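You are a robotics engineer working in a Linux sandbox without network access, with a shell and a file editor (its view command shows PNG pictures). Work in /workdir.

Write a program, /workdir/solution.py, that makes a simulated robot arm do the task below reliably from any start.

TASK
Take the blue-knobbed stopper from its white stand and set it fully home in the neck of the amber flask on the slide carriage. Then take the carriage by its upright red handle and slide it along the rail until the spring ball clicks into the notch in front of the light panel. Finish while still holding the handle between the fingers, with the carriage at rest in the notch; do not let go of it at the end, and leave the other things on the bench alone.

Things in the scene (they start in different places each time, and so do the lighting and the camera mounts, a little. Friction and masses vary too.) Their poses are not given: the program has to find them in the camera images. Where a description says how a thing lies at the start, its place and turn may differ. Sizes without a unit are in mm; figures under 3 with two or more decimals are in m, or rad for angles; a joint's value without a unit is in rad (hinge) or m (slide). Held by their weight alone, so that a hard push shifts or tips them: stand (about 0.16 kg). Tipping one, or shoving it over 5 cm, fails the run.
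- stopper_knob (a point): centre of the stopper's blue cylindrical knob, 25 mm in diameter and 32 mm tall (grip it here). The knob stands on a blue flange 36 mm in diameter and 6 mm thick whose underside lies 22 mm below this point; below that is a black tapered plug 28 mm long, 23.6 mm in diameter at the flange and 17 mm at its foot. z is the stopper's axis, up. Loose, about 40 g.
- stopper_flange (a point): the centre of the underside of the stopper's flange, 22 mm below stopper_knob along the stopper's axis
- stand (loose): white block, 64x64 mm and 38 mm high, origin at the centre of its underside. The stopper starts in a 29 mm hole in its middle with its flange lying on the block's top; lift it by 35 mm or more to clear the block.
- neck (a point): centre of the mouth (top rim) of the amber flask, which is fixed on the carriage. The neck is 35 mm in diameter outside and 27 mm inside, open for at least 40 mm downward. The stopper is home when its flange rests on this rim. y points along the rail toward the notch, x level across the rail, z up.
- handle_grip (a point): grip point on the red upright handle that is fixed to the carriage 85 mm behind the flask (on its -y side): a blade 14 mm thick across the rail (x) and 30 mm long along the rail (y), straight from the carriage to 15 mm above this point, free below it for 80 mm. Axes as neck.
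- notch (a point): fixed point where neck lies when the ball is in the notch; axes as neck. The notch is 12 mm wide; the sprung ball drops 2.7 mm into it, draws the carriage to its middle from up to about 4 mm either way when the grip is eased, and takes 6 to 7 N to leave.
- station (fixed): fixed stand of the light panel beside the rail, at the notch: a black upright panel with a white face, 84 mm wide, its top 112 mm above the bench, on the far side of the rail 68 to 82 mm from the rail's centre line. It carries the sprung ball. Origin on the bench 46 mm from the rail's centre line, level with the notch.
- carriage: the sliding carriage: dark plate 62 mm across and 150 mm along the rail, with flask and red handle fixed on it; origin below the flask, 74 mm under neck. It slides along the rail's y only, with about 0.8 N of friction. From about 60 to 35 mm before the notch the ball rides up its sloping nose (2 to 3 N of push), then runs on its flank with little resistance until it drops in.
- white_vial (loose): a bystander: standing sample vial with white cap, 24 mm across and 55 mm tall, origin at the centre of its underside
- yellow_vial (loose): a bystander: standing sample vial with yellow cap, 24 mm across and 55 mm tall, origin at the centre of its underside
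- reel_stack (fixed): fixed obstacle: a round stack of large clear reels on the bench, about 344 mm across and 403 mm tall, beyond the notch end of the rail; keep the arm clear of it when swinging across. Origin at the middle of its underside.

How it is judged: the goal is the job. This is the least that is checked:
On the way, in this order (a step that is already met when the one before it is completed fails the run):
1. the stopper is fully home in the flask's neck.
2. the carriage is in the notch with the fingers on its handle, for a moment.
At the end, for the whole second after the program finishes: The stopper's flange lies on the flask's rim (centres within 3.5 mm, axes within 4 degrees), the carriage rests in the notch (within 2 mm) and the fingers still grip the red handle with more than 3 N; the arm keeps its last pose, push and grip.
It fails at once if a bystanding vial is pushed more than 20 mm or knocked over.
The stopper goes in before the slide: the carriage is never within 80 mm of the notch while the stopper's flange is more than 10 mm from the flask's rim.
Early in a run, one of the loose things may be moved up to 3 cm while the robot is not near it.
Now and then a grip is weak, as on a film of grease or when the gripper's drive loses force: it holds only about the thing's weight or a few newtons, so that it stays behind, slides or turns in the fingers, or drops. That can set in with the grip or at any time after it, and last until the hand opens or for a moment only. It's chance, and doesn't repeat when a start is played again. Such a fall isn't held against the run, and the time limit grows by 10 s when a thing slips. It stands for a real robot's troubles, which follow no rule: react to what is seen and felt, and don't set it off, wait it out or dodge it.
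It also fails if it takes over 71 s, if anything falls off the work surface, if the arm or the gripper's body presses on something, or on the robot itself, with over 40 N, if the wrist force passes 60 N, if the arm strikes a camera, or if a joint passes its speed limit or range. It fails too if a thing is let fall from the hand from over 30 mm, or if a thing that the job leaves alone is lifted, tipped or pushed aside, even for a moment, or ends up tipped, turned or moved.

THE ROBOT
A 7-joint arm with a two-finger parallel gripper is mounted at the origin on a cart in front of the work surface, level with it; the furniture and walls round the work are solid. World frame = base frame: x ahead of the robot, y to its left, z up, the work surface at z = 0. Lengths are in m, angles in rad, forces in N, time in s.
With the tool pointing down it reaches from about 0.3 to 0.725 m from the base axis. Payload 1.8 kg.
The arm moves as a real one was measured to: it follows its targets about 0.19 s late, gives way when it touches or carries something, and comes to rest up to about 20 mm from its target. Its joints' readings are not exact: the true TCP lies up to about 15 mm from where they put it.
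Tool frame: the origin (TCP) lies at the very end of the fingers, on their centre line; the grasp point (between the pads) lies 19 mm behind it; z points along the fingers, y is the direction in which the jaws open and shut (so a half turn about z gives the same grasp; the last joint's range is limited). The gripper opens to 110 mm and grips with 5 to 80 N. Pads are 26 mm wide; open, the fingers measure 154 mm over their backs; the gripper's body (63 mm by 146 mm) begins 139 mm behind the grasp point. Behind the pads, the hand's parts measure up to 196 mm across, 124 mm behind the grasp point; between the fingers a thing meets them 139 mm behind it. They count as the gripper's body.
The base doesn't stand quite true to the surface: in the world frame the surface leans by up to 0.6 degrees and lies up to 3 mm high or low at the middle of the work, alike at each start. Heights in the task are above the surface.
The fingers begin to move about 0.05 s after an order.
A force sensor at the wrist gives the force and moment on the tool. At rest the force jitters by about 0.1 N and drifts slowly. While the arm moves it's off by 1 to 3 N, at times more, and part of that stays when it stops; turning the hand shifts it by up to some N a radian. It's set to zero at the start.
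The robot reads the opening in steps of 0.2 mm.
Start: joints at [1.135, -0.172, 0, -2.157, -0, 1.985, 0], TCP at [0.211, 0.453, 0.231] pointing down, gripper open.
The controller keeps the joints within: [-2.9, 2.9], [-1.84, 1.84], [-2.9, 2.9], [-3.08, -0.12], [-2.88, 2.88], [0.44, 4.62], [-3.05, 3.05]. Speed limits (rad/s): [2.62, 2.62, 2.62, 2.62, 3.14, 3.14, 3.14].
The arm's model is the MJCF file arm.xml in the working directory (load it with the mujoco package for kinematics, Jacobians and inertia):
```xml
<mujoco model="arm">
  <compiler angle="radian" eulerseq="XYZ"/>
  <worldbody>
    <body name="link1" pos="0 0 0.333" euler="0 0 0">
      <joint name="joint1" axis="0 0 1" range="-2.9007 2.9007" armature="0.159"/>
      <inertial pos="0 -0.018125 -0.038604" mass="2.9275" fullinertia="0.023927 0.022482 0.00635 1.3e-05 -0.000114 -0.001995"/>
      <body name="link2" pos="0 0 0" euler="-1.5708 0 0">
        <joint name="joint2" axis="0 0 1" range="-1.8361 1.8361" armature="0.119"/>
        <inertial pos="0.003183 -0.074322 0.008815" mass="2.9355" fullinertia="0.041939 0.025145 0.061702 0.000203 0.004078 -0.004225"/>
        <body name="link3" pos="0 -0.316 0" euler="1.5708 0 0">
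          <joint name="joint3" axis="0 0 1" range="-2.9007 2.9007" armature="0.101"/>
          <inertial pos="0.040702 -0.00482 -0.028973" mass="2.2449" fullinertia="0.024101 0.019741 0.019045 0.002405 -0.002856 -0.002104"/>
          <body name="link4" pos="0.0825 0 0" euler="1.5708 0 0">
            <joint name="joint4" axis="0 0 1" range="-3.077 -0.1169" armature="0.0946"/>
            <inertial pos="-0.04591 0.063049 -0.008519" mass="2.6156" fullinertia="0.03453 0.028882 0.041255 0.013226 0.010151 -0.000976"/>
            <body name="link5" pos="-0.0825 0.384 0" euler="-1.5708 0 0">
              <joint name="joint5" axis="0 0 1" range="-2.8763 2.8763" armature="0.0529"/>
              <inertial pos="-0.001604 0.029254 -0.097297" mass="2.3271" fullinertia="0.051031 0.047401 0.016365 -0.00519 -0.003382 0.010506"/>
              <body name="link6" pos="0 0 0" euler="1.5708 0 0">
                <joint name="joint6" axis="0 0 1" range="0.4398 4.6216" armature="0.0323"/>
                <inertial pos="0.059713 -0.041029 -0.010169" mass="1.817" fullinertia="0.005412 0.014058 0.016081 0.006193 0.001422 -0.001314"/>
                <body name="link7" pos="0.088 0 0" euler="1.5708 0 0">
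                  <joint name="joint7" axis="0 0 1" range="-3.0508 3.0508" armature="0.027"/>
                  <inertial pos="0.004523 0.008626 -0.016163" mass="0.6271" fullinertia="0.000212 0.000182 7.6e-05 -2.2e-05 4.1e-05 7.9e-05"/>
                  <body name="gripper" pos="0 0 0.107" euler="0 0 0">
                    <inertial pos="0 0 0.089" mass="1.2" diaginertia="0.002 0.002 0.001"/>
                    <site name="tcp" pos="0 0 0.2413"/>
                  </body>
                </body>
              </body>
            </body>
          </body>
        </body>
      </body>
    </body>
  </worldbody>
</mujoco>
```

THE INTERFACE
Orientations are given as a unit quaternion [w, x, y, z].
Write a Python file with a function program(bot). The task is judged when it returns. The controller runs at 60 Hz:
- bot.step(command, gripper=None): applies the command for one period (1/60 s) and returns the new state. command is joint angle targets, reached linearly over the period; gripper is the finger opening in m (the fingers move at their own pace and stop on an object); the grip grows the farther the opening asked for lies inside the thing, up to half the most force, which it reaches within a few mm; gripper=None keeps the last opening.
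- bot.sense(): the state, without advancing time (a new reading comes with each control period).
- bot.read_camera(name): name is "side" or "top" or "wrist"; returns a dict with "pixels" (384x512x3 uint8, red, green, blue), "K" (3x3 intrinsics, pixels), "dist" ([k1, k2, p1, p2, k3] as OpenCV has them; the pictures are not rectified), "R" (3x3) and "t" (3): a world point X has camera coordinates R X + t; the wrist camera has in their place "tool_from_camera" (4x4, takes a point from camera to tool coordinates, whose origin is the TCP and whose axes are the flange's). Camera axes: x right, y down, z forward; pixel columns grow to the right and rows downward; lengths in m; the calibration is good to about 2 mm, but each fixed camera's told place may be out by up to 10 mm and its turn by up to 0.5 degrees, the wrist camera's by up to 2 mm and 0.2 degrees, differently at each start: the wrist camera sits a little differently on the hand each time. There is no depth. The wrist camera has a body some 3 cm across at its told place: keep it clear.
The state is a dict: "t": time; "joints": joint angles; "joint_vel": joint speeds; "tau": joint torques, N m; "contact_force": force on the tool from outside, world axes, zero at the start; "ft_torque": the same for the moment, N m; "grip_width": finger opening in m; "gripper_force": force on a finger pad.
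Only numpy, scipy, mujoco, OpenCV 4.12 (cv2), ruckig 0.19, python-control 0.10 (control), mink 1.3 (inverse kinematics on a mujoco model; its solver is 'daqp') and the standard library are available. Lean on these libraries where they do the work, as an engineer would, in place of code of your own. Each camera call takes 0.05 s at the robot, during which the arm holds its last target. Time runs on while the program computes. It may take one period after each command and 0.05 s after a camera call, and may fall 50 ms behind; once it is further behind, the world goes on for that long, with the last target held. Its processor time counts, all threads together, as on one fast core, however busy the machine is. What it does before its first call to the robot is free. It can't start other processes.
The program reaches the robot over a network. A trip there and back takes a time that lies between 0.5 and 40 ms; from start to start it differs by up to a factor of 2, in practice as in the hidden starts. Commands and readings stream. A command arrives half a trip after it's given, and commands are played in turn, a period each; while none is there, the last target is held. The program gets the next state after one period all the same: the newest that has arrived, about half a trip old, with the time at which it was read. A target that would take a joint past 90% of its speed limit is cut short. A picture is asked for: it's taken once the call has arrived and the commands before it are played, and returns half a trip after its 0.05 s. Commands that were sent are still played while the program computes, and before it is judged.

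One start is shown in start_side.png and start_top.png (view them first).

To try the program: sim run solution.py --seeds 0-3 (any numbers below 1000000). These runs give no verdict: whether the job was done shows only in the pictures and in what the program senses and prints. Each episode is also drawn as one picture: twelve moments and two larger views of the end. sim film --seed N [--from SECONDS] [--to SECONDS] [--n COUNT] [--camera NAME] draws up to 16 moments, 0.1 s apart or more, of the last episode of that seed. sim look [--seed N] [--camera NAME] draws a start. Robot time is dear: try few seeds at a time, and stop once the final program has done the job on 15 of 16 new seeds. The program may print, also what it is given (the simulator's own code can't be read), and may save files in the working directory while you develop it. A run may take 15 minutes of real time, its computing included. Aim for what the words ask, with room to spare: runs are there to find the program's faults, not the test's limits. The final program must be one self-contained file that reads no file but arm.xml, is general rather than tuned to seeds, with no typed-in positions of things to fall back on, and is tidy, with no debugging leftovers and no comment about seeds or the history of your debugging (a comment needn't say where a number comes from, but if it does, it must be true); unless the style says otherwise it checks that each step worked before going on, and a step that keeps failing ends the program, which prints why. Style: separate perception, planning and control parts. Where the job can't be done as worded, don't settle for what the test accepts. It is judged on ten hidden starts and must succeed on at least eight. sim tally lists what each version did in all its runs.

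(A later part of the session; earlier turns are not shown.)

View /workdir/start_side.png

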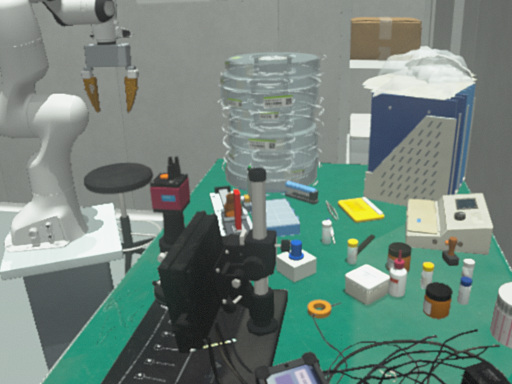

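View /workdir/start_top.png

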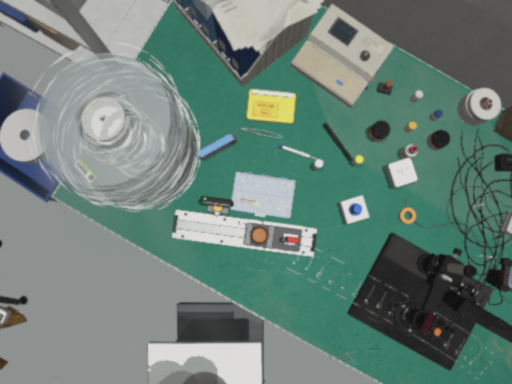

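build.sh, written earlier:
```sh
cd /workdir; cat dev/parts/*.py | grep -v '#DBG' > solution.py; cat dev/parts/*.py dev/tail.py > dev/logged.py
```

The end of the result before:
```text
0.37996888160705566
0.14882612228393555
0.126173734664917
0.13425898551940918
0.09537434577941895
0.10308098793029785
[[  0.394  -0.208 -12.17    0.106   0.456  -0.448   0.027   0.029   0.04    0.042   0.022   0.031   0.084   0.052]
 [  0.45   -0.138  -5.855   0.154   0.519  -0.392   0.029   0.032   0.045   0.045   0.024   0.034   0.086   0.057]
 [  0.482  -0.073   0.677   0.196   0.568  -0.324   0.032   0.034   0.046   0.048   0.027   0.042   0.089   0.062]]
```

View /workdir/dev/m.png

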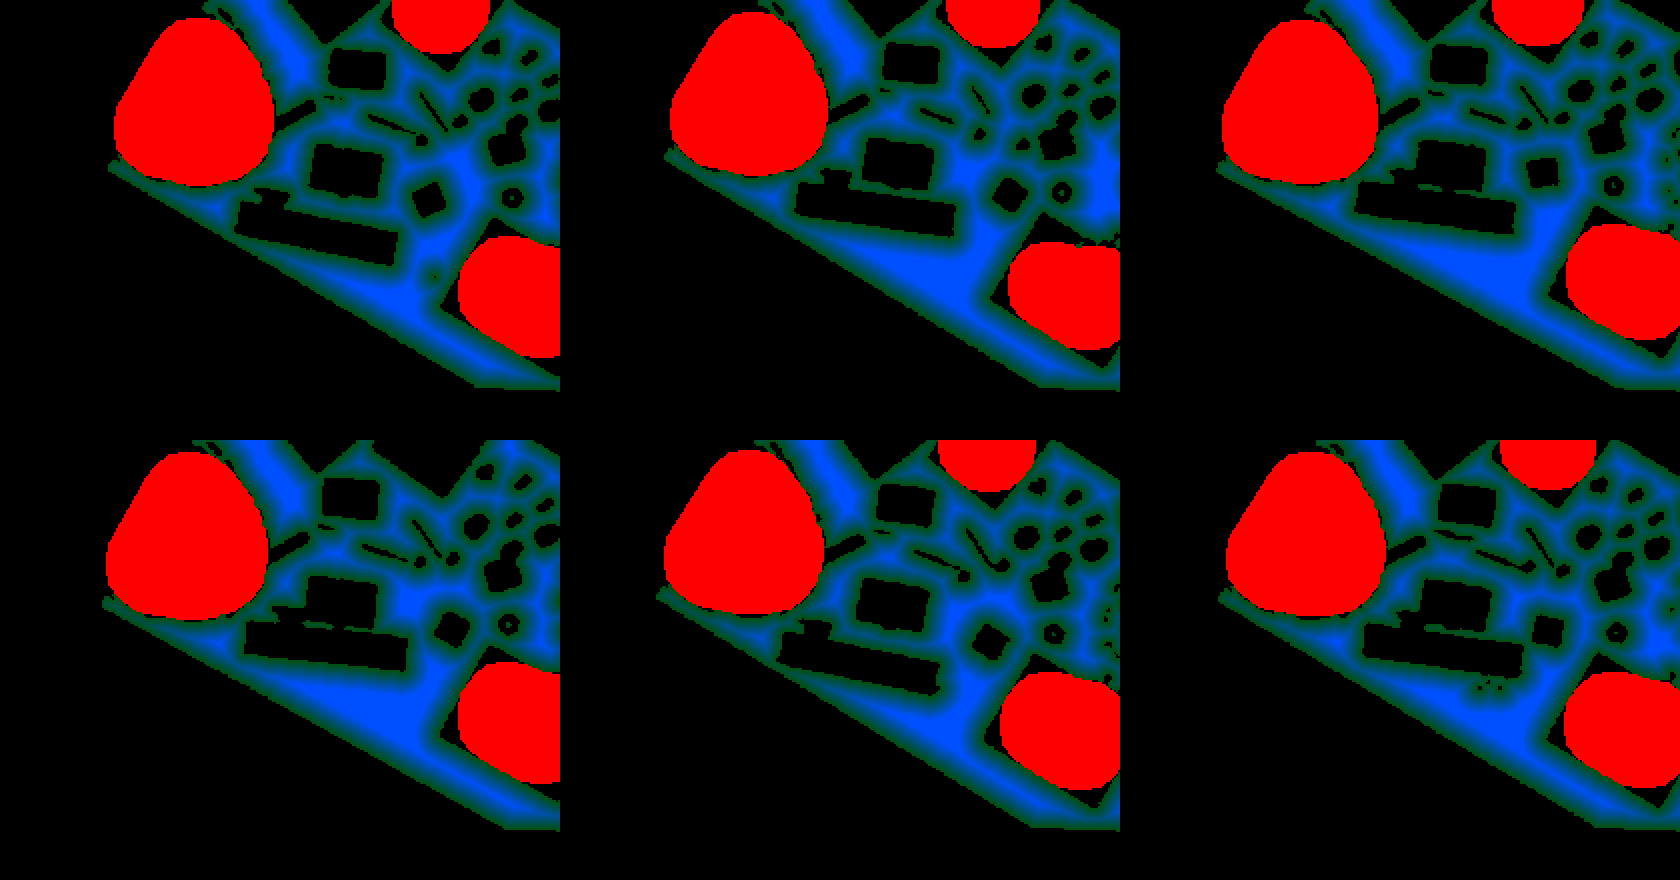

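```bash
cd /workdir; cat > dev/parts/2_planning.py <<'E'

# ======================================================================================
# Planning: where the hand should be, and timed paths between those poses
# ======================================================================================

# The tool in the neck's axes: fingers down, jaws across the rail, camera towards the notch.
HAND_AXES = np.array([[0.0, 1, 0], [1, 0, 0], [0, 0, -1]])
GRASP_DEPTH = 0.019
PAD_HALF_WIDTH = 0.013
TIP_CLEARANCE = 0.008       # between the fingertips and the flange, or the bench
CARRY_GAP = PLUG_LENGTH + 0.020     # between flange and rim while the stopper is carried
SWING_RADIUS = 0.36         # tucked in, the hand passes well inside the reel stack
MOST_LEAN = np.radians(52)  # of the hand from the vertical


def hand_at(slide, across=0.0, along=0.0, up=0.0):
    """The tool pointing down, square to the rail, at this offset from the neck."""
    return slide.neck @ pose_of((across, along, up), HAND_AXES)


def swing_via(start, goal):
    """A point that tucks the arm in, if it has to swing far round its base."""
    if angle_between(start[:2, 3], goal[:2, 3]) < 0.8:
        return None
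    middle = unit(unit(start[:2, 3]) + unit(goal[:2, 3])) * SWING_RADIUS
    return np.r_[middle, max(start[2, 3], goal[2, 3])]


def handle_grasp(slide):
    return hand_at(slide, *(HANDLE_GRIP - GRASP_DEPTH * UP))


def knob_grasp(pitch=0.0):
    """The tool in the stopper's frame: jaws along x, the hand pitched from the axis towards y."""
    along_axis = -0.016 + TIP_CLEARANCE + PAD_HALF_WIDTH * np.sin(pitch)
    past_axis = max(0.0, 0.015 - TIP_CLEARANCE - PAD_HALF_WIDTH * abs(np.cos(pitch)))
    return pose_of((0, -past_axis, along_axis), turn([-pitch, 0, 0]) @ HAND_AXES)


def tilt_of(stopper):
    return angle_between(stopper[:3, 2], UP)


def with_level_jaws(stopper):
    """The pose of a tilted stopper, turned about its own axis so that x is level and y is above."""
    axis = stopper[:3, 2]
    level = unit(np.cross(UP, axis))
    return pose_of(stopper[:3, 3], np.c_[level, np.cross(axis, level), axis])


def tool_for_gap(slide, held, heading, gap):
    """The tool pose that holds the stopper upright with its flange `gap` above the rim."""
    return slide.neck @ pose_of(UP * (KNOB_OVER_FLANGE + gap), turn(UP * heading)) @ np.linalg.inv(held)


def carry_via(slide, start, goal):
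    """A point that leads the hanging stopper round the handle, if the straight way is too near."""
    a, b = place(np.linalg.inv(slide.neck), [start[:3, 3], goal[:3, 3]])
    clearance, front = 0.055, HANDLE_GRIP[1] + 0.015
    if a[1] > front or abs(np.interp(front, [a[1], b[1]], [a[0], b[0]])) > clearance:
        return None
    return place(slide.neck, (np.copysign(clearance, a[0]), front, b[2]))


class RescuePlanner:
    """Plans the leaning grasps and insertions that a fallen stopper needs.

    A stopper on its side is gripped with the hand leaning over its knob. Half a turn of the wrist
    then stands it upright, and it goes into the neck with the hand still leaning.
    """

    # Spheres (x, y, z, radius) in the tool frame round the fingers, body, camera and wrist.
    HAND = np.array([(0, side * y, z, radius) for side in (-1, 1) for y, z, radius in
                     ((0.030, -0.015, 0.018), (0.040, -0.060, 0.025), (0.048, -0.105, 0.030), (0.060, -0.165, 0.040))]
                    + [(0, 0, -0.175, 0.040), (0.064, 0, -0.221, 0.025), (0, 0, -0.250, 0.060), (0, 0, -0.340, 0.100)])
    SMALL_THINGS_HEIGHT = 0.07
    BASE_RADIUS = 0.22
    MARGIN = 0.012

    def __init__(self, bench, slide, stand, kinematics, joints):
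        self.bench, self.slide, self.kinematics, self.joints = bench, slide, kinematics, joints
        # Upright posts (x, y, top, radius): the flask, the handle, the light panel and the stand.
        self.posts = np.array([(*slide.neck[:3, 3], 0.024),
                               (*place(slide.neck, (0, HANDLE_GRIP[1], HANDLE_TOP)), 0.017),
                               (*place(slide.notch, (0.075, 0, 0.015)), 0.043),
                               (*stand[:2], slide.bench_height + 0.038, 0.045)])

    def clearance(self, tool, fingers=True):
        """The least gap round the hand. Without `fingers`, those are left to the force sensor."""
        spheres = self.HAND if fingers else self.HAND[self.HAND[:, 2] < -0.15]
        centres, radii = place(tool, spheres[:, :3]), spheres[:, 3]
        to_anything, to_tall = self.bench.room(centres)
        over_small_things = centres[:, 2] - self.slide.bench_height - self.SMALL_THINGS_HEIGHT
        offsets = centres[:, None] - self.posts[:, :3]
        beside_posts = np.hypot(offsets[..., 0], offsets[..., 1]) - self.posts[:, 3]
        to_posts = np.hypot(beside_posts.clip(0), offsets[..., 2].clip(0)).min(1)
        to_base = np.hypot(*centres[:, :2].T) - self.BASE_RADIUS
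        gaps = np.min([np.hypot(to_anything, over_small_things.clip(0)), to_tall, to_posts, to_base], axis=0)
        return (gaps - radii).min()

    def reachable(self, tool):
        return self.kinematics.reach(tool, self.joints) is not None

    def grasp(self, stopper):
        """The tool in the stopper's frame, and whether that grasp can go on into the neck."""
        tilt = tilt_of(stopper)
        if tilt > 2 * MOST_LEAN + 0.2:
            raise Failure("the stopper stands on its head, where its knob can't be gripped")
        if tilt > MOST_LEAN:
            leaning = knob_grasp(MOST_LEAN)
            if self.clearance(stopper @ leaning) > self.MARGIN / 2 and self.reachable(stopper @ leaning):
                return leaning, True
        half_turn = pose_of(rotation=turn([0, 0, np.pi]))
        for grasp in (knob_grasp(tilt), knob_grasp(tilt) @ half_turn):
            if self.clearance(stopper @ grasp, fingers=False) > -self.MARGIN and self.reachable(stopper @ grasp):
                return grasp, tilt <= MOST_LEAN
        raise Failure("the stopper lies where the hand can't safely reach it")

    def resting_place(self, stopper, held):
        """Where on the bare mat, and which way round, to lay the stopper for a leaning grasp."""
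        ticks = np.arange(-0.3, 0.3, 0.02)
        spots = box(stopper[0, 3] + ticks, stopper[1, 3] + ticks, (self.slide.bench_height + 0.015,))
        spots = spots[(self.bench.room(spots)[0] > 0.045) & (np.abs(np.hypot(*spots[:, :2].T) - 0.52) < 0.14)]
        leaning, options = knob_grasp(MOST_LEAN), []
        for spot, heading in itertools.product(spots, np.arange(16) * np.pi / 8):
            pose = pose_of(spot, turn(UP * heading) @ stopper[:3, :3])
            plug_room = self.bench.room(place(pose, [(0, 0, -0.04)]))[0][0] - 0.02
            room = min(self.clearance(pose @ leaning), plug_room)
            if room > self.MARGIN:
                options.append((room, pose))
        for _, pose in sorted(options, key=lambda option: -option[0]):
            down = pose @ np.linalg.inv(held)
            if self.clearance(down) > self.MARGIN and self.reachable(pose @ leaning) and self.reachable(down):
                return pose
        raise Failure("there is no room on the bench to stand the fallen stopper up")

    def insertion_heading(self, held):
        """The turn about the neck that leaves the leaning hand most room."""
        tools = {heading: tool_for_gap(self.slide, held, heading, 0.0) for heading in np.arange(-12, 12) * np.pi / 12}
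        rooms = {heading: self.clearance(tool, fingers=False) for heading, tool in tools.items()}
        for heading in sorted(tools, key=lambda heading: 0.01 * abs(heading) - rooms[heading]):
            if rooms[heading] > self.MARGIN and self.reachable(tools[heading]):
                return heading
        raise Failure("there is no room for the hand to lean beside the flask")


class Path:
    """A jerk-limited run from rest to rest along `shape(share)`, with share going from 0 to 1."""

    def __init__(self, shape, length, speed, acceleration):
        self.shape, self.length = shape, max(length, 1e-6)
        self.generator = ruckig.Ruckig(1, DT)
        self.input, self.output = ruckig.InputParameter(1), ruckig.OutputParameter(1)
        self.input.target_position = [self.length]
        self.input.max_velocity, self.input.max_acceleration = [speed], [acceleration]
        self.input.max_jerk = [8 * acceleration]

    def brake(self):
        self.input.control_interface = ruckig.ControlInterface.Velocity
        self.input.max_acceleration = [3 * self.input.max_acceleration[0]]
        self.input.max_jerk = [6 * self.input.max_jerk[0]]

    def __iter__(self):
        result = ruckig.Result.Working
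        while result == ruckig.Result.Working:
            result = self.generator.update(self.input, self.output)
            self.output.pass_to_input(self.input)
            yield self.shape(min(self.output.new_position[0] / self.length, 1.0))


def tool_path(start, goal, speed, acceleration, via=None):
    """Tool poses on a straight line, or on a curve through one point."""
    points = np.array([start[:3, 3], *([] if via is None else [via]), goal[:3, 3]])
    lengths = np.r_[0, np.cumsum(np.linalg.norm(np.diff(points, axis=0), axis=1) + 1e-6)]
    curve = make_interp_spline(lengths / lengths[-1], points, k=len(points) - 1)
    rotation = turn_between(start, goal)
    length = max(lengths[-1], 0.25 * np.linalg.norm(rotation))
    return Path(lambda share: pose_of(curve(share), turn(share * rotation) @ start[:3, :3]), length, speed, acceleration)


def joint_path(start, goal):
    """Joint angles on a straight line; the last joint may go fastest, as it moves the least mass."""
    length = np.max(np.abs(goal - start) / (0.8, 0.8, 0.8, 0.8, 1.1, 1.1, 1.8))
    return Path(lambda share: start + share * (goal - start), length, 1.0, 2.0)

E
python - <<'E'
import sys;sys.path.insert(0,'/workdir/dev');from ed import sub
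p='/workdir/dev/parts/4_arm.py';s=open(p).read()
a=s.index("    def move(");b=s.index("    def hold(")
s=s[:a]+'''    def move(self, goal, speed=0.3, acceleration=0.7, via=None, until=None, touching=False):
        """Take the tool to `goal`. Returns False if `until()` came true and cut the move short."""
        path = tool_path(self.aim, goal, speed, acceleration, via)
        return self.follow(path, self.joints_for, until, touching)

    def reorient(self, goal, until=None):
        """As `move`, but joint by joint, for large turns in free space."""
        joints = self.kinematics.reach(goal, self.servo.reference)
        if joints is None:
            raise Failure("the arm can't reach the pose it needs")
        return self.follow(joint_path(self.servo.reference, joints), lambda sample: sample, until, False)

    def joints_for(self, pose):
        return self.kinematics.solve(pose, self.servo.reference)

    def follow(self, path, to_joints, until, touching):
        start_force, bumped, stopped = self.force, False, False
        for sample in path:
            self.servo.step(to_joints(sample), self.opening, touching)
            bumped = bumped or np.linalg.norm(self.force - start_force) > self.BUMP_FORCE
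            if not stopped and (bumped or (until and until())):
                stopped = True
                path.brake()
        if bumped:
            self.yield_to_contact()
            raise Setback("the hand ran into something")
        return not stopped

    def pressed(self, force):
        """A condition for moves: something pushes the tool up by this much more than now."""
        start = self.force
        return lambda: (self.force - start)[2] > force

'''+s[b:]
open(p,'w').write(s)
sub('4_arm.py',("Path(self.aim, self.pose, 0.1, 1.0)","tool_path(self.aim, self.pose, 0.1, 1.0)"),("self.servo.step(self.kinematics.solve(pose, self.servo.reference), self.opening, touching=True)","self.servo.step(self.joints_for(pose), self.opening, touching=True)"),
("FIRM_GRIP = 15.0","FIRM_GRIP = 33.0        # of the full 40 N; less means that the grip is failing"))
sub('1_perception.py',("0.024 < b.width","0.022 < b.width"))
E
cat > dev/parts/5_task.py <<'E'

# ======================================================================================
# The task
# ======================================================================================

class Job:
    OPEN, WIDE_OPEN = 0.055, 0.11
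    # Heights of the fingertips over the neck: clear of the handle, and clear with a stopper too.
    TRAVEL_HEIGHT, TURNING_HEIGHT = 0.075, 0.125

    def __init__(self, bot, kinematics):
        self.arm = Arm(bot, kinematics)
        self.top_view = None
        self.slide = None
        self.stand = None           # the knob's centre at the start
        self.stopper = None         # its pose when last seen
        self.pose_in_doubt = False  # whether it may have moved or tipped since
        self.held = None            # its pose in the tool frame, while it's in the hand
        self.heading = 0.0          # of the hand about the neck, for the insertion

    def run(self):
        self.attempt("finding the things", self.spot_things, tries=3)
        self.attempt("surveying the slide", self.survey, tries=2)
        self.attempt("seating the stopper", self.seat_stopper, tries=6)
        self.attempt("sliding the carriage", self.slide_to_notch, tries=5)

    def say(self, message):
        print(f"[{self.arm.state['t']:5.1f} s] {message}")

    def attempt(self, name, step, tries):
        for _ in range(tries):
            try:
                step()
            except Setback as setback:
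                reason = str(setback)
                self.say(f"{name}: {reason}")
            else:
                self.say(f"{name}: done")
                return
        raise Failure(f"{name} failed {tries} times, the last because {reason}")

    def at_least(self, pose, height):
        """The pose, raised if need be to this height over the neck."""
        return shifted(pose, max(0.0, self.slide.neck[2, 3] + height - pose[2, 3]) * UP)

    def rise(self, height):
        self.arm.move(self.at_least(self.arm.aim, height), speed=0.2)

    def travel_to(self, goal, until=None):
        """Up, across and down again; higher if the hand has to turn far or holds the stopper."""
        arm = self.arm
        turning = np.linalg.norm(turn_between(arm.aim, goal)) > 0.3
        height = self.TURNING_HEIGHT if turning or arm.spans(KNOB_WIDTH) else self.TRAVEL_HEIGHT
        across = arm.reorient if turning else arm.move
        self.rise(height)
        if across(self.at_least(goal, height), until=until):
            arm.move(goal, speed=0.2, until=until)
        arm.settle()

    def update_slide(self, view):
        slide = relocate_slide(view, self.slide)
        if slide is None:
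            raise Setback("the carriage can't be made out")
        self.say(f"  neck moved {(slide.neck-self.slide.neck)[:3,3]*1e3} travel {slide.travel*1e3:.2f}") #DBG
        self.slide = slide

    # ---- Survey ----------------------------------------------------------------------

    def spot_things(self):
        self.top_view = self.arm.look("top")
        self.slide, self.stand = spot_slide(self.top_view), spot_stopper_on_stand(self.top_view)
        if self.slide is None or self.stand is None:
            self.arm.hold(0.3)
            raise Setback(f"the top camera doesn't show the {'slide' if self.slide is None else 'stopper'}")

    def survey(self):
        """Look from three places; fit the slide and the arm's reading errors, and find the stopper."""
        arm, outlines = self.arm, []
        first = hand_at(self.slide, across=-0.02, along=0.01, up=0.125)
        second = hand_at(self.slide, across=0.01, along=-0.075, up=0.09)
        third = pose_of(self.stand + 0.13 * UP + 0.01 * self.slide.along, first[:3, :3])
        for stop in (first, second, third):
            arm.move(stop, speed=0.45, acceleration=0.9, via=swing_via(arm.aim, stop))
            arm.settle(tolerance=0.01)
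            view = arm.look()
            guess = (stop is first and spot_slide(view)) or self.slide
            outlines += trace_slide(view, guess)
            result = calibrate(outlines, guess, arm.kinematics.reading_offsets)
            if result is None:
                raise Setback("the wrist camera's views don't fit the slide")
            self.slide, offsets = result
            self.say(f"  cal {len(outlines)} {self.slide.neck[:3,3]} {self.slide.travel:.4f} {np.degrees(offsets)}") #DBG
            arm.servo.recalibrate(offsets)
        knob = spot_stopper_near(view, np.r_[self.stand[:2], self.slide.bench_height + KNOB_ON_STAND], within=0.07)
        if knob is None:
            raise Setback("the stopper isn't where the top camera showed it")
        self.stand, self.stopper = knob, pose_of(knob, self.slide.neck[:3, :3])

    # ---- The stopper -----------------------------------------------------------------

    def seat_stopper(self):
        while not self.arm.spans(KNOB_WIDTH):
            if self.pose_in_doubt:
                self.search_for_stopper()
                if self.is_home():
                    return
            self.fetch_stopper()
        self.carry()
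        self.insert()
        self.release_and_check()

    def is_home(self):
        in_neck = np.linalg.inv(self.slide.neck) @ self.stopper
        flange = place(in_neck, -KNOB_OVER_FLANGE * UP)
        self.say(f"  seat {flange*1e3} {np.degrees(in_neck[:2,2])}") #DBG
        return np.hypot(*flange[:2]) < 0.003 and abs(flange[2]) < 0.0045 and tilt_of(in_neck) < 0.06

    def rescue_planner(self):
        return RescuePlanner(BenchMap(self.top_view), self.slide, self.stand, self.arm.kinematics, self.arm.servo.reference)

    def search_for_stopper(self):
        """Find the stopper from above, then look from both sides to tell how it lies."""
        arm, last_seen = self.arm, self.stopper[:3, 3]

        def look_from(point, height):
            self.travel_to(pose_of((*point[:2], self.slide.neck[2, 3] + height), hand_at(self.slide)[:3, :3]))
            return arm.look()

        self.rise(self.TRAVEL_HEIGHT)
        arm.opening = self.WIDE_OPEN
        for place_to_look in (last_seen, self.stand, self.slide.neck[:3, 3]):
            view = look_from(place_to_look, self.TURNING_HEIGHT)
            knob = spot_stopper_near(view, np.r_[last_seen[:2], self.slide.bench_height + 0.04], within=0.35)
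            if knob is not None:
                break
        else:
            raise Setback("the stopper is nowhere in sight")
        if not 0.3 < np.hypot(*knob[:2]) < 0.68:
            raise Failure("the stopper lies out of reach")
        sideways = 0.035 * self.slide.neck[:3, 0]
        views = [look_from(knob + side * sideways, 0.1) for side in (1, -1)]
        stopper = locate_fallen_stopper(views, knob)
        if stopper is None:
            raise Setback("the stopper's pose can't be made out")
        self.say(f"  found {stopper[:3,3]*1e3} axis {stopper[:3,2]} tilt {np.degrees(tilt_of(stopper)):.1f}") #DBG
        self.stopper, self.pose_in_doubt = stopper, False

    def fetch_stopper(self):
        """Pick the stopper up. If it lies badly, only move it to where it can be gripped better."""
        if tilt_of(self.stopper) < 0.1:
            self.stopper, self.heading = pose_of(self.stopper[:3, 3], self.slide.neck[:3, :3]), 0.0
            self.pick_up(knob_grasp(), tilt_spread=0.005)
            return
        planner = self.rescue_planner()
        self.stopper = with_level_jaws(self.stopper)
        grasp, insertable = planner.grasp(self.stopper)
        self.say(f"  plan insertable {insertable} lean {np.degrees(angle_between(-(self.stopper@grasp)[:3,2],UP)):.0f} room {planner.clearance(self.stopper@grasp):.3f}") #DBG
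        if insertable:
            self.heading = planner.insertion_heading(np.linalg.inv(grasp))
            self.say(f"  heading {np.degrees(self.heading):.0f}") #DBG
            self.pick_up(grasp, tilt_spread=0.04)
        else:
            resting_place = planner.resting_place(self.stopper, np.linalg.inv(grasp))
            self.say(f"  rest {resting_place[:3,3]} {resting_place[:3,2]}") #DBG
            self.pick_up(grasp, tilt_spread=0.04)
            self.lay_down(resting_place)

    def pick_up(self, grasp_in_stopper, tilt_spread):
        """Look closely, grip the knob and lift the stopper. If the grip is poor, put it back."""
        arm = self.arm
        self.pose_in_doubt = True
        arm.opening = self.OPEN
        self.travel_to(shifted(self.stopper @ grasp_in_stopper, 0.045 * UP))
        stopper = locate_stopper([arm.look()], self.stopper, (0.006, 0.006, 0.003), (tilt_spread,) * 2)
        if stopper is None:
            raise Setback("the stopper isn't as it was last seen")
        self.say(f"  stopper {stopper[:3,3]*1e3} change {(stopper-self.stopper)[:3,3]*1e3} {np.degrees(turn_between(self.stopper,stopper))}") #DBG
        self.stopper, grasp = stopper, stopper @ grasp_in_stopper
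        arm.move(shifted(grasp, 0.03 * UP), speed=0.08)
        if not arm.move(grasp, speed=0.06, until=arm.pressed(5.0)):
            arm.yield_to_contact()
            raise Setback("a fingertip met something on the way to the knob")
        arm.settle(tolerance=0.0012)
        if not (arm.grip(KNOB_WIDTH) and self.lift(grasp)):
            if arm.spans(KNOB_WIDTH):
                arm.move(grasp, speed=0.1, until=arm.pressed(4.0))
                arm.hold(0.1, touching=True)
            arm.set_fingers(self.OPEN, touching=True)
            raise Setback("the grip on the knob was poor")

    def lift(self, grasp):
        """Lift straight up to carrying height. Returns whether the stopper came along firmly."""
        arm = self.arm

        def failing():
            return not arm.holds(KNOB_WIDTH)

        self.held = np.linalg.inv(arm.pose) @ self.stopper
        self.measure_held(arm.look(), spread=(0.002, 0.003, 0.001))
        arm.move(shifted(grasp, 0.015 * UP), speed=0.08, until=failing)
        arm.hold(0.15)
        if self.measure_held(arm.look()) > 0.003 or failing():
            return False
        height = max(self.tool_for_gap(CARRY_GAP)[2, 3], arm.aim[2, 3])
        return arm.move(shifted(grasp, (height - grasp[2, 3]) * UP), speed=0.15, acceleration=0.5, until=failing)

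    def measure_held(self, view, spread=(0.002, 0.001, 0.012)):
        """Update the stopper's pose in the hand; returns how far it has moved there."""
        tool = view.tool_pose()
        stopper = locate_stopper([view], tool @ self.held, spread, (0.1, 0.005))
        if stopper is None:
            self.say("  held: no fit") #DBG
            return np.inf
        before, self.held = self.held, np.linalg.inv(tool) @ stopper
        self.say(f"  held {self.held[:3,3]*1e3} {np.degrees(self.held[:2,2])} w {self.arm.state['grip_width']*1e3:.1f} f {self.arm.state['gripper_force']:.1f}") #DBG
        return np.linalg.norm((self.held - before)[:3, 3])

    def dropped(self):
        return not self.arm.spans(KNOB_WIDTH)

    def check_still_held(self):
        if self.dropped():
            self.stopper = self.arm.pose @ self.held
            raise Setback("the stopper fell from the fingers")

    def lay_down(self, resting_place):
        arm, down = self.arm, resting_place @ np.linalg.inv(self.held)
        self.travel_to(shifted(down, 0.015 * UP), until=self.dropped)
        self.check_still_held()
        arm.move(shifted(down, -0.015 * UP), speed=0.025, until=arm.pressed(2.5), touching=True)
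        arm.yield_to_contact()
        self.stopper = arm.pose @ self.held
        arm.set_fingers(self.OPEN, touching=True, speed=0.06)
        raise Setback("the stopper had to be laid down for a better grip")

    def tool_for_gap(self, gap):
        return tool_for_gap(self.slide, self.held, self.heading, gap)

    def carry(self):
        """Bring the stopper over the neck, and measure both afresh in one picture."""
        arm, hover = self.arm, self.tool_for_gap(CARRY_GAP)
        if np.linalg.norm(turn_between(arm.aim, hover)) > 0.3:
            self.travel_to(hover, until=self.dropped)
        else:
            arm.move(hover, speed=0.25, acceleration=0.5, via=carry_via(self.slide, arm.aim, hover), until=self.dropped)
            arm.settle()
        view = arm.look()
        self.check_still_held()
        if self.measure_held(view) == np.inf:
            raise Setback("the stopper's pose in the hand can't be made out")
        self.update_slide(view)

    def insert(self):
        """Lower the plug into the neck until the flange presses on the rim."""
        arm = self.arm
        arm.move(self.tool_for_gap(PLUG_LENGTH + 0.006), speed=0.06)
        arm.settle(tolerance=0.0015, patience=0.6)
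        self.check_still_held()
        pressed = arm.pressed(4.0)
        if arm.move(self.tool_for_gap(0.004), speed=0.04, until=pressed):
            arm.move(self.tool_for_gap(-0.018), speed=0.015, until=pressed, touching=True)
        arm.hold(0.1, touching=True)
        gap = (arm.pose - self.tool_for_gap(0.0))[2, 3]
        self.say(f"  inserted {(arm.pose - self.tool_for_gap(0.0))[:3,3]*1e3} {arm.force}") #DBG
        arm.yield_to_contact()
        if gap > 0.008:
            arm.move(shifted(arm.aim, (CARRY_GAP - gap) * UP), speed=0.08)
            raise Setback(f"the plug stuck with the flange {1000 * gap:.0f} mm above the rim")

    def release_and_check(self):
        """Let go, and see from two sides that the flange lies on the rim."""
        arm = self.arm
        arm.set_fingers(self.OPEN, touching=True)
        self.stopper = self.slide.neck @ pose_of(KNOB_OVER_FLANGE * UP)
        self.travel_to(hand_at(self.slide, along=0.01, up=self.TRAVEL_HEIGHT))
        ahead = arm.look()
        self.travel_to(hand_at(self.slide, along=HANDLE_GRIP[1], up=self.TRAVEL_HEIGHT))
        behind = arm.look()
        self.update_slide(behind)
        stopper = locate_stopper([ahead, behind], self.stopper, (0.01, 0.01, 0.01), (0.1, 0.1))
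        if stopper is not None:
            self.stopper = stopper
        if stopper is None or not self.is_home():
            raise Setback("the stopper isn't home")

    # ---- The carriage ----------------------------------------------------------------

    def slide_to_notch(self):
        arm = self.arm
        self.take_handle()
        if self.slide.travel > 0.025:
            self.push_carriage(self.slide.travel - 0.02, speed=0.06)
        for _ in range(3):
            if abs(self.slide.travel) > 0.001:
                # The soft arm lags by a few mm under the ball's drag; the notch stops any excess.
                self.push_carriage(self.slide.travel + np.copysign(0.003, self.slide.travel), speed=0.015)
        arm.hold(0.3, touching=True)
        self.update_slide(arm.look())
        self.say(f"  end force {arm.force} w {self.arm.state['grip_width']*1e3:.1f} f {self.arm.state['gripper_force']:.1f}") #DBG
        if abs(self.slide.travel) > 0.0013:
            raise Setback(f"the carriage rests {1000 * self.slide.travel:.1f} mm from the notch")
        if not arm.holds(HANDLE_WIDTH):
            raise Setback("the grip on the handle weakened")

    def take_handle(self):
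        arm = self.arm
        arm.set_fingers(self.OPEN, touching=True)
        if arm.aim[2, 3] > self.slide.neck[2, 3] + HANDLE_TOP:
            self.travel_to(hand_at(self.slide, along=HANDLE_GRIP[1], up=self.TRAVEL_HEIGHT))
        self.update_slide(arm.look())
        arm.move(handle_grasp(self.slide), speed=0.1)
        arm.settle(tolerance=0.001)
        if not arm.grip(HANDLE_WIDTH):
            raise Setback("the grip on the handle was poor")

    def push_carriage(self, distance, speed):
        """Move the carriage along the rail, stop pressing, and see where it is."""
        arm, before = self.arm, self.arm.pose
        arm.move(shifted(before, distance * self.slide.along), speed=speed, touching=True,
                 until=lambda: not arm.holds(HANDLE_WIDTH))
        arm.hold(0.3, touching=True)
        arm.yield_to_contact()
        arm.hold(0.1, touching=True)
        self.slide = self.slide.advanced((arm.pose - before)[:3, 3] @ self.slide.along)
        self.update_slide(arm.look())
        slip = (arm.pose - handle_grasp(self.slide))[:3, 3] @ self.slide.along
        self.say(f"  slip {slip*1e3:.1f} force {arm.force}") #DBG
        if abs(slip) > 0.006 or not arm.holds(HANDLE_WIDTH):
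            raise Setback("the handle slipped in the fingers")


def program(bot):
    kinematics = Kinematics()
    try:
        Job(bot, kinematics).run()
    except Failure as failure:
        print(f"Stopped: {failure}")
E
sh dev/build.sh; cat > dev/t_plan.py <<'E'
import pickle,glob,time
exec(open('solution.py').read())
np.set_printoptions(precision=2,suppress=True,linewidth=200)
for f in sorted(glob.glob('dev/logs/*.pkl'))[1:]:
    log,pics=pickle.load(open(f,'rb'));k=Kinematics();V=[View(c,s,k) for n,c,s in pics];s=spot_slide(V[1]);O=[]
    for i in (1,2,3):
        O+=trace_slide(V[i],s);s,k.reading_offsets=calibrate(O,s,k.reading_offsets)
    mf=max(np.abs(o.misfit(s.frame_of(o.shape))).mean() for o in O)
    st=spot_stopper_on_stand(V[0]);P=RescuePlanner(BenchMap(V[0]),s,st,k,np.zeros(7));t=time.time()
    h=P.insertion_heading(np.linalg.inv(knob_grasp(MOST_LEAN)));T=tool_for_gap(s,np.linalg.inv(knob_grasp(MOST_LEAN)),h,0)
    out=''
    for az in np.arange(8)*np.pi/4:
        p=with_level_jaws(pose_of([*((st+s.neck[:3,3])/2+[.03,0,0])[:2],.015],turn(UP*az)@turn([np.radians(100),0,0])))
        try:
            g,ins=P.grasp(p)
            if ins: out+='I'
            else: t=time.time();r=P.resting_place(p,np.linalg.inv(g));t=time.time()-t;out+='r'
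        except Failure as e: out+='X'
    print(f[-13:],round(mf,2),'head',round(np.degrees(h)),round(P.clearance(T,False),3),k.reach(T,np.zeros(7)),out,r[:3,3],r[:3,2],round(P.clearance(r@knob_grasp(MOST_LEAN)),3),k.reach(r@knob_grasp(MOST_LEAN),np.zeros(7)),round(t,2))
E
OMP_NUM_THREADS=1 python dev/t_plan.py
```

```text
222881116.pkl 0.3 head -90 0.083 [-0.25  0.9   0.   -1.03 -0.16  1.04 -0.18] rrrrrrrr [ 0.26 -0.32  0.01] [ 0.38  0.91 -0.17] 0.021 [-0.36  0.11  0.   -2.69 -1.24  2.24  2.69] 0.18
222882951.pkl 0.31 head -90 0.096 [-0.3   0.99  0.   -0.88 -0.14  0.98 -0.18] rrrrrrrr [ 0.28 -0.32  0.01] [ 0.38  0.91 -0.17] 0.017 [-0.34  0.14  0.   -2.64 -1.21  2.23  2.68] 0.18
222883507.pkl 0.39 head -105 0.083 [-0.43  0.78 -0.   -1.25  0.    1.12  0.01] XXXXXXXX [ 0.28 -0.32  0.01] [ 0.38  0.91 -0.17] -0.025 [-0.34  0.14  0.   -2.64 -1.21  2.23  2.68] 1799224163.01
222991592.pkl 0.3 head -90 0.088 [-0.25  0.89 -0.   -1.05 -0.12  1.04 -0.14] rrrrrrrr [ 0.22 -0.34  0.02] [ 0.7   0.7  -0.17] 0.022 [-0.46  0.21 -0.   -2.52 -0.97  2.12  2.68] 0.22
222991649.pkl 0.36 head -90 0.085 [-0.24  0.8  -0.   -1.21 -0.18  1.12 -0.2 ] rrrrrrrr [ 0.21 -0.33  0.02] [ 0.98 -0.   -0.17] 0.017 [-0.63  0.49  0.   -2.03 -0.46  1.76  2.79] 0.28
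222994534.pkl 0.34 head -105 0.083 [-0.31  0.88  0.   -1.07  0.01  1.04  0.01] rrrrrrrr [ 0.23 -0.32  0.01] [ 0.98 -0.   -0.17] 0.029 [-0.59  0.51 -0.   -1.99 -0.43  1.74  2.8 ] 0.26
222998470.pkl 0.31 head -105 0.083 [-0.32  0.87 -0.   -1.08  0.08  1.05  0.1 ] rrrrrrrr [ 0.25 -0.33  0.02] [ 0.98 -0.   -0.17] 0.016 [-0.58  0.58  0.   -1.87 -0.43  1.69  2.78] 0.26
223014578.pkl 0.31 head 15 0.071 [ 0.24 -0.1   0.   -2.62 -1.12  2.08 -0.73] rrrrrrrr [ 0.23 -0.32  0.02] [ 0.98 -0.   -0.17] 0.026 [-0.58  0.52  0.   -1.97 -0.43  1.73  2.8 ] 0.25
223063726.pkl 0.32 head -105 0.083 [-0.34  0.74 -0.   -1.32  0.1   1.16  0.11] XXXXXXXX [ 0.23 -0.32  0.02] [ 0.98 -0.   -0.17] -0.001 [-0.58  0.52  0.   -1.97 -0.43  1.73  2.8 ] 1799224179.47
223071347.pkl 0.33 head 15 0.071 [ 0.26 -0.11 -0.   -2.64 -1.13  2.09 -0.72] rrrrrrrr [ 0.22 -0.32  0.02] [ 0.7   0.7  -0.17] 0.016 [-0.41  0.2  -0.   -2.53 -0.93  2.1   2.7 ] 0.19
223072794.pkl 0.26 head -90 0.084 [-0.3   0.98  0.   -0.9  -0.13  0.98 -0.15] rrrrrrrr [ 0.22 -0.33  0.01] [ 0.7   0.7  -0.17] 0.025 [-0.42  0.21 -0.   -2.53 -0.94  2.1   2.69] 0.2
```

```bash
cd /workdir; python - <<'E'
import sys;sys.path.insert(0,'/workdir/dev');from ed import sub
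sub('2_planning.py',("((0.030, -0.015, 0.018), (0.040, -0.060, 0.025), (0.048, -0.105, 0.030), (0.060, -0.165, 0.040))","((0.028, -0.012, 0.013), (0.034, -0.055, 0.017), (0.040, -0.100, 0.021), (0.062, -0.165, 0.036))"),
("SMALL_THINGS_HEIGHT = 0.07","SMALL_THINGS_HEIGHT = 0.06"),("MARGIN = 0.012","MARGIN = 0.01"),
("self.bench.room(spots)[0] > 0.045","self.bench.room(spots)[0] > 0.04"),("- 0.52) < 0.14","- 0.52) < 0.13"),
("0.01 * abs(heading) - rooms[heading]","0.02 * abs(heading) - min(rooms[heading], 0.07)"))
sub('1_perception.py',('''        cores = self.depth_within(~mat) > self.BULKY
        self.to_anything = self.depth_within(mat)
        self.to_tall = self.depth_within(~(cores & (self.depth_within(bench) > self.BULKY / 2))) - self.BULKY
''','''        inland = self.depth_within(bench) > self.EDGE_MARGIN
        self.to_anything = self.depth_within(mat & inland)
        self.to_tall = self.depth_within(~(inland & (self.depth_within(~mat) > self.BULKY))) - self.BULKY
'''),("    BULKY = 0.11","    EDGE_MARGIN = 0.05\n    BULKY = 0.11"))
sub('5_task.py',("0.055, 0.11","0.05, 0.11"))
E
sh dev/build.sh;OMP_NUM_THREADS=1 python dev/t_plan.py
```

```text
222881116.pkl 0.3 head 15 0.046 [ 0.15 -0.07  0.   -2.6  -1.17  2.11 -0.73] rrrrrrrr [ 0.26 -0.34  0.01] [ 0.38  0.91 -0.17] 0.012 [-0.41  0.12  0.   -2.66 -1.29  2.26  2.67] 0.18
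222882951.pkl 0.31 head -75 0.071 [-0.2   0.87  0.   -1.1  -0.28  1.11 -0.33] rrrrrrrr [ 0.28 -0.32  0.01] [ 0.38  0.91 -0.17] 0.012 [-0.34  0.14  0.   -2.64 -1.21  2.23  2.68] 0.17
222883507.pkl 0.39 head 15 0.066 [ 0.14 -0.12  0.   -2.66 -1.12  2.07 -0.7 ] rrIrrrrr [ 0.5  -0.34  0.01] [ 0.91  0.38 -0.17] 0.016 [-0.3   1.2   0.   -0.77 -0.52  1.3   2.48] 0.17
222991592.pkl 0.3 head -90 0.091 [-0.25  0.89 -0.   -1.05 -0.12  1.04 -0.14] rrrrrrrr [ 0.32 -0.34  0.02] [-0.98  0.   -0.17] 0.018 [-1.23  0.1  -0.   -2.7   1.58  2.37 -2.67] 0.22
222991649.pkl 0.36 head 15 0.06 [ 0.15 -0.14 -0.   -2.69 -1.2   2.14 -0.74] rrrrrrrr [ 0.35 -0.33  0.02] [-0.98  0.   -0.17] 0.024 [-1.12  0.1   0.   -2.69  1.68  2.4  -2.67] 0.24
222994534.pkl 0.34 head 15 0.054 [ 0.22 -0.08  0.   -2.61 -1.14  2.09 -0.72] Irrrrrrr [ 0.37 -0.32  0.01] [-0.98  0.   -0.17] 0.021 [-1.05  0.11  0.   -2.69  1.75  2.43 -2.67] 0.28
222998470.pkl 0.31 head 30 0.053 [ 0.25 -0.16 -0.   -2.7  -1.25  2.17 -0.74] rrrrrrrr [ 0.27 -0.33  0.02] [ 0.98 -0.   -0.17] 0.027 [-0.56  0.62  0.   -1.8  -0.41  1.66  2.78] 0.27
223014578.pkl 0.31 head 15 0.071 [ 0.24 -0.1   0.   -2.62 -1.12  2.08 -0.73] rrrrrrrr [ 0.35 -0.34  0.02] [-0.98  0.   -0.17] 0.015 [-1.12  0.11 -0.   -2.66  1.67  2.41 -2.65] 0.27
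223063726.pkl 0.32 head -90 0.075 [-0.23  0.75 -0.   -1.3  -0.03  1.14 -0.04] rrrrrrrr [ 0.32 -0.34  0.01] [-0.98  0.   -0.17] 0.022 [-1.2   0.09 -0.   -2.71  1.62  2.38 -2.68] 0.2
223071347.pkl 0.33 head 15 0.072 [ 0.26 -0.11 -0.   -2.64 -1.13  2.09 -0.72] rrrrrrrr [ 0.36 -0.32  0.02] [-0.98  0.   -0.17] 0.019 [-1.08  0.1   0.   -2.7   1.73  2.42 -2.67] 0.18
223072794.pkl 0.26 head -75 0.073 [-0.2   0.87  0.   -1.1  -0.27  1.09 -0.31] rrrrrrrr [ 0.28 -0.31  0.01] [ 0.38  0.91 -0.17] 0.015 [-0.3   0.14 -0.   -2.64 -1.18  2.21  2.68] 0.2
```

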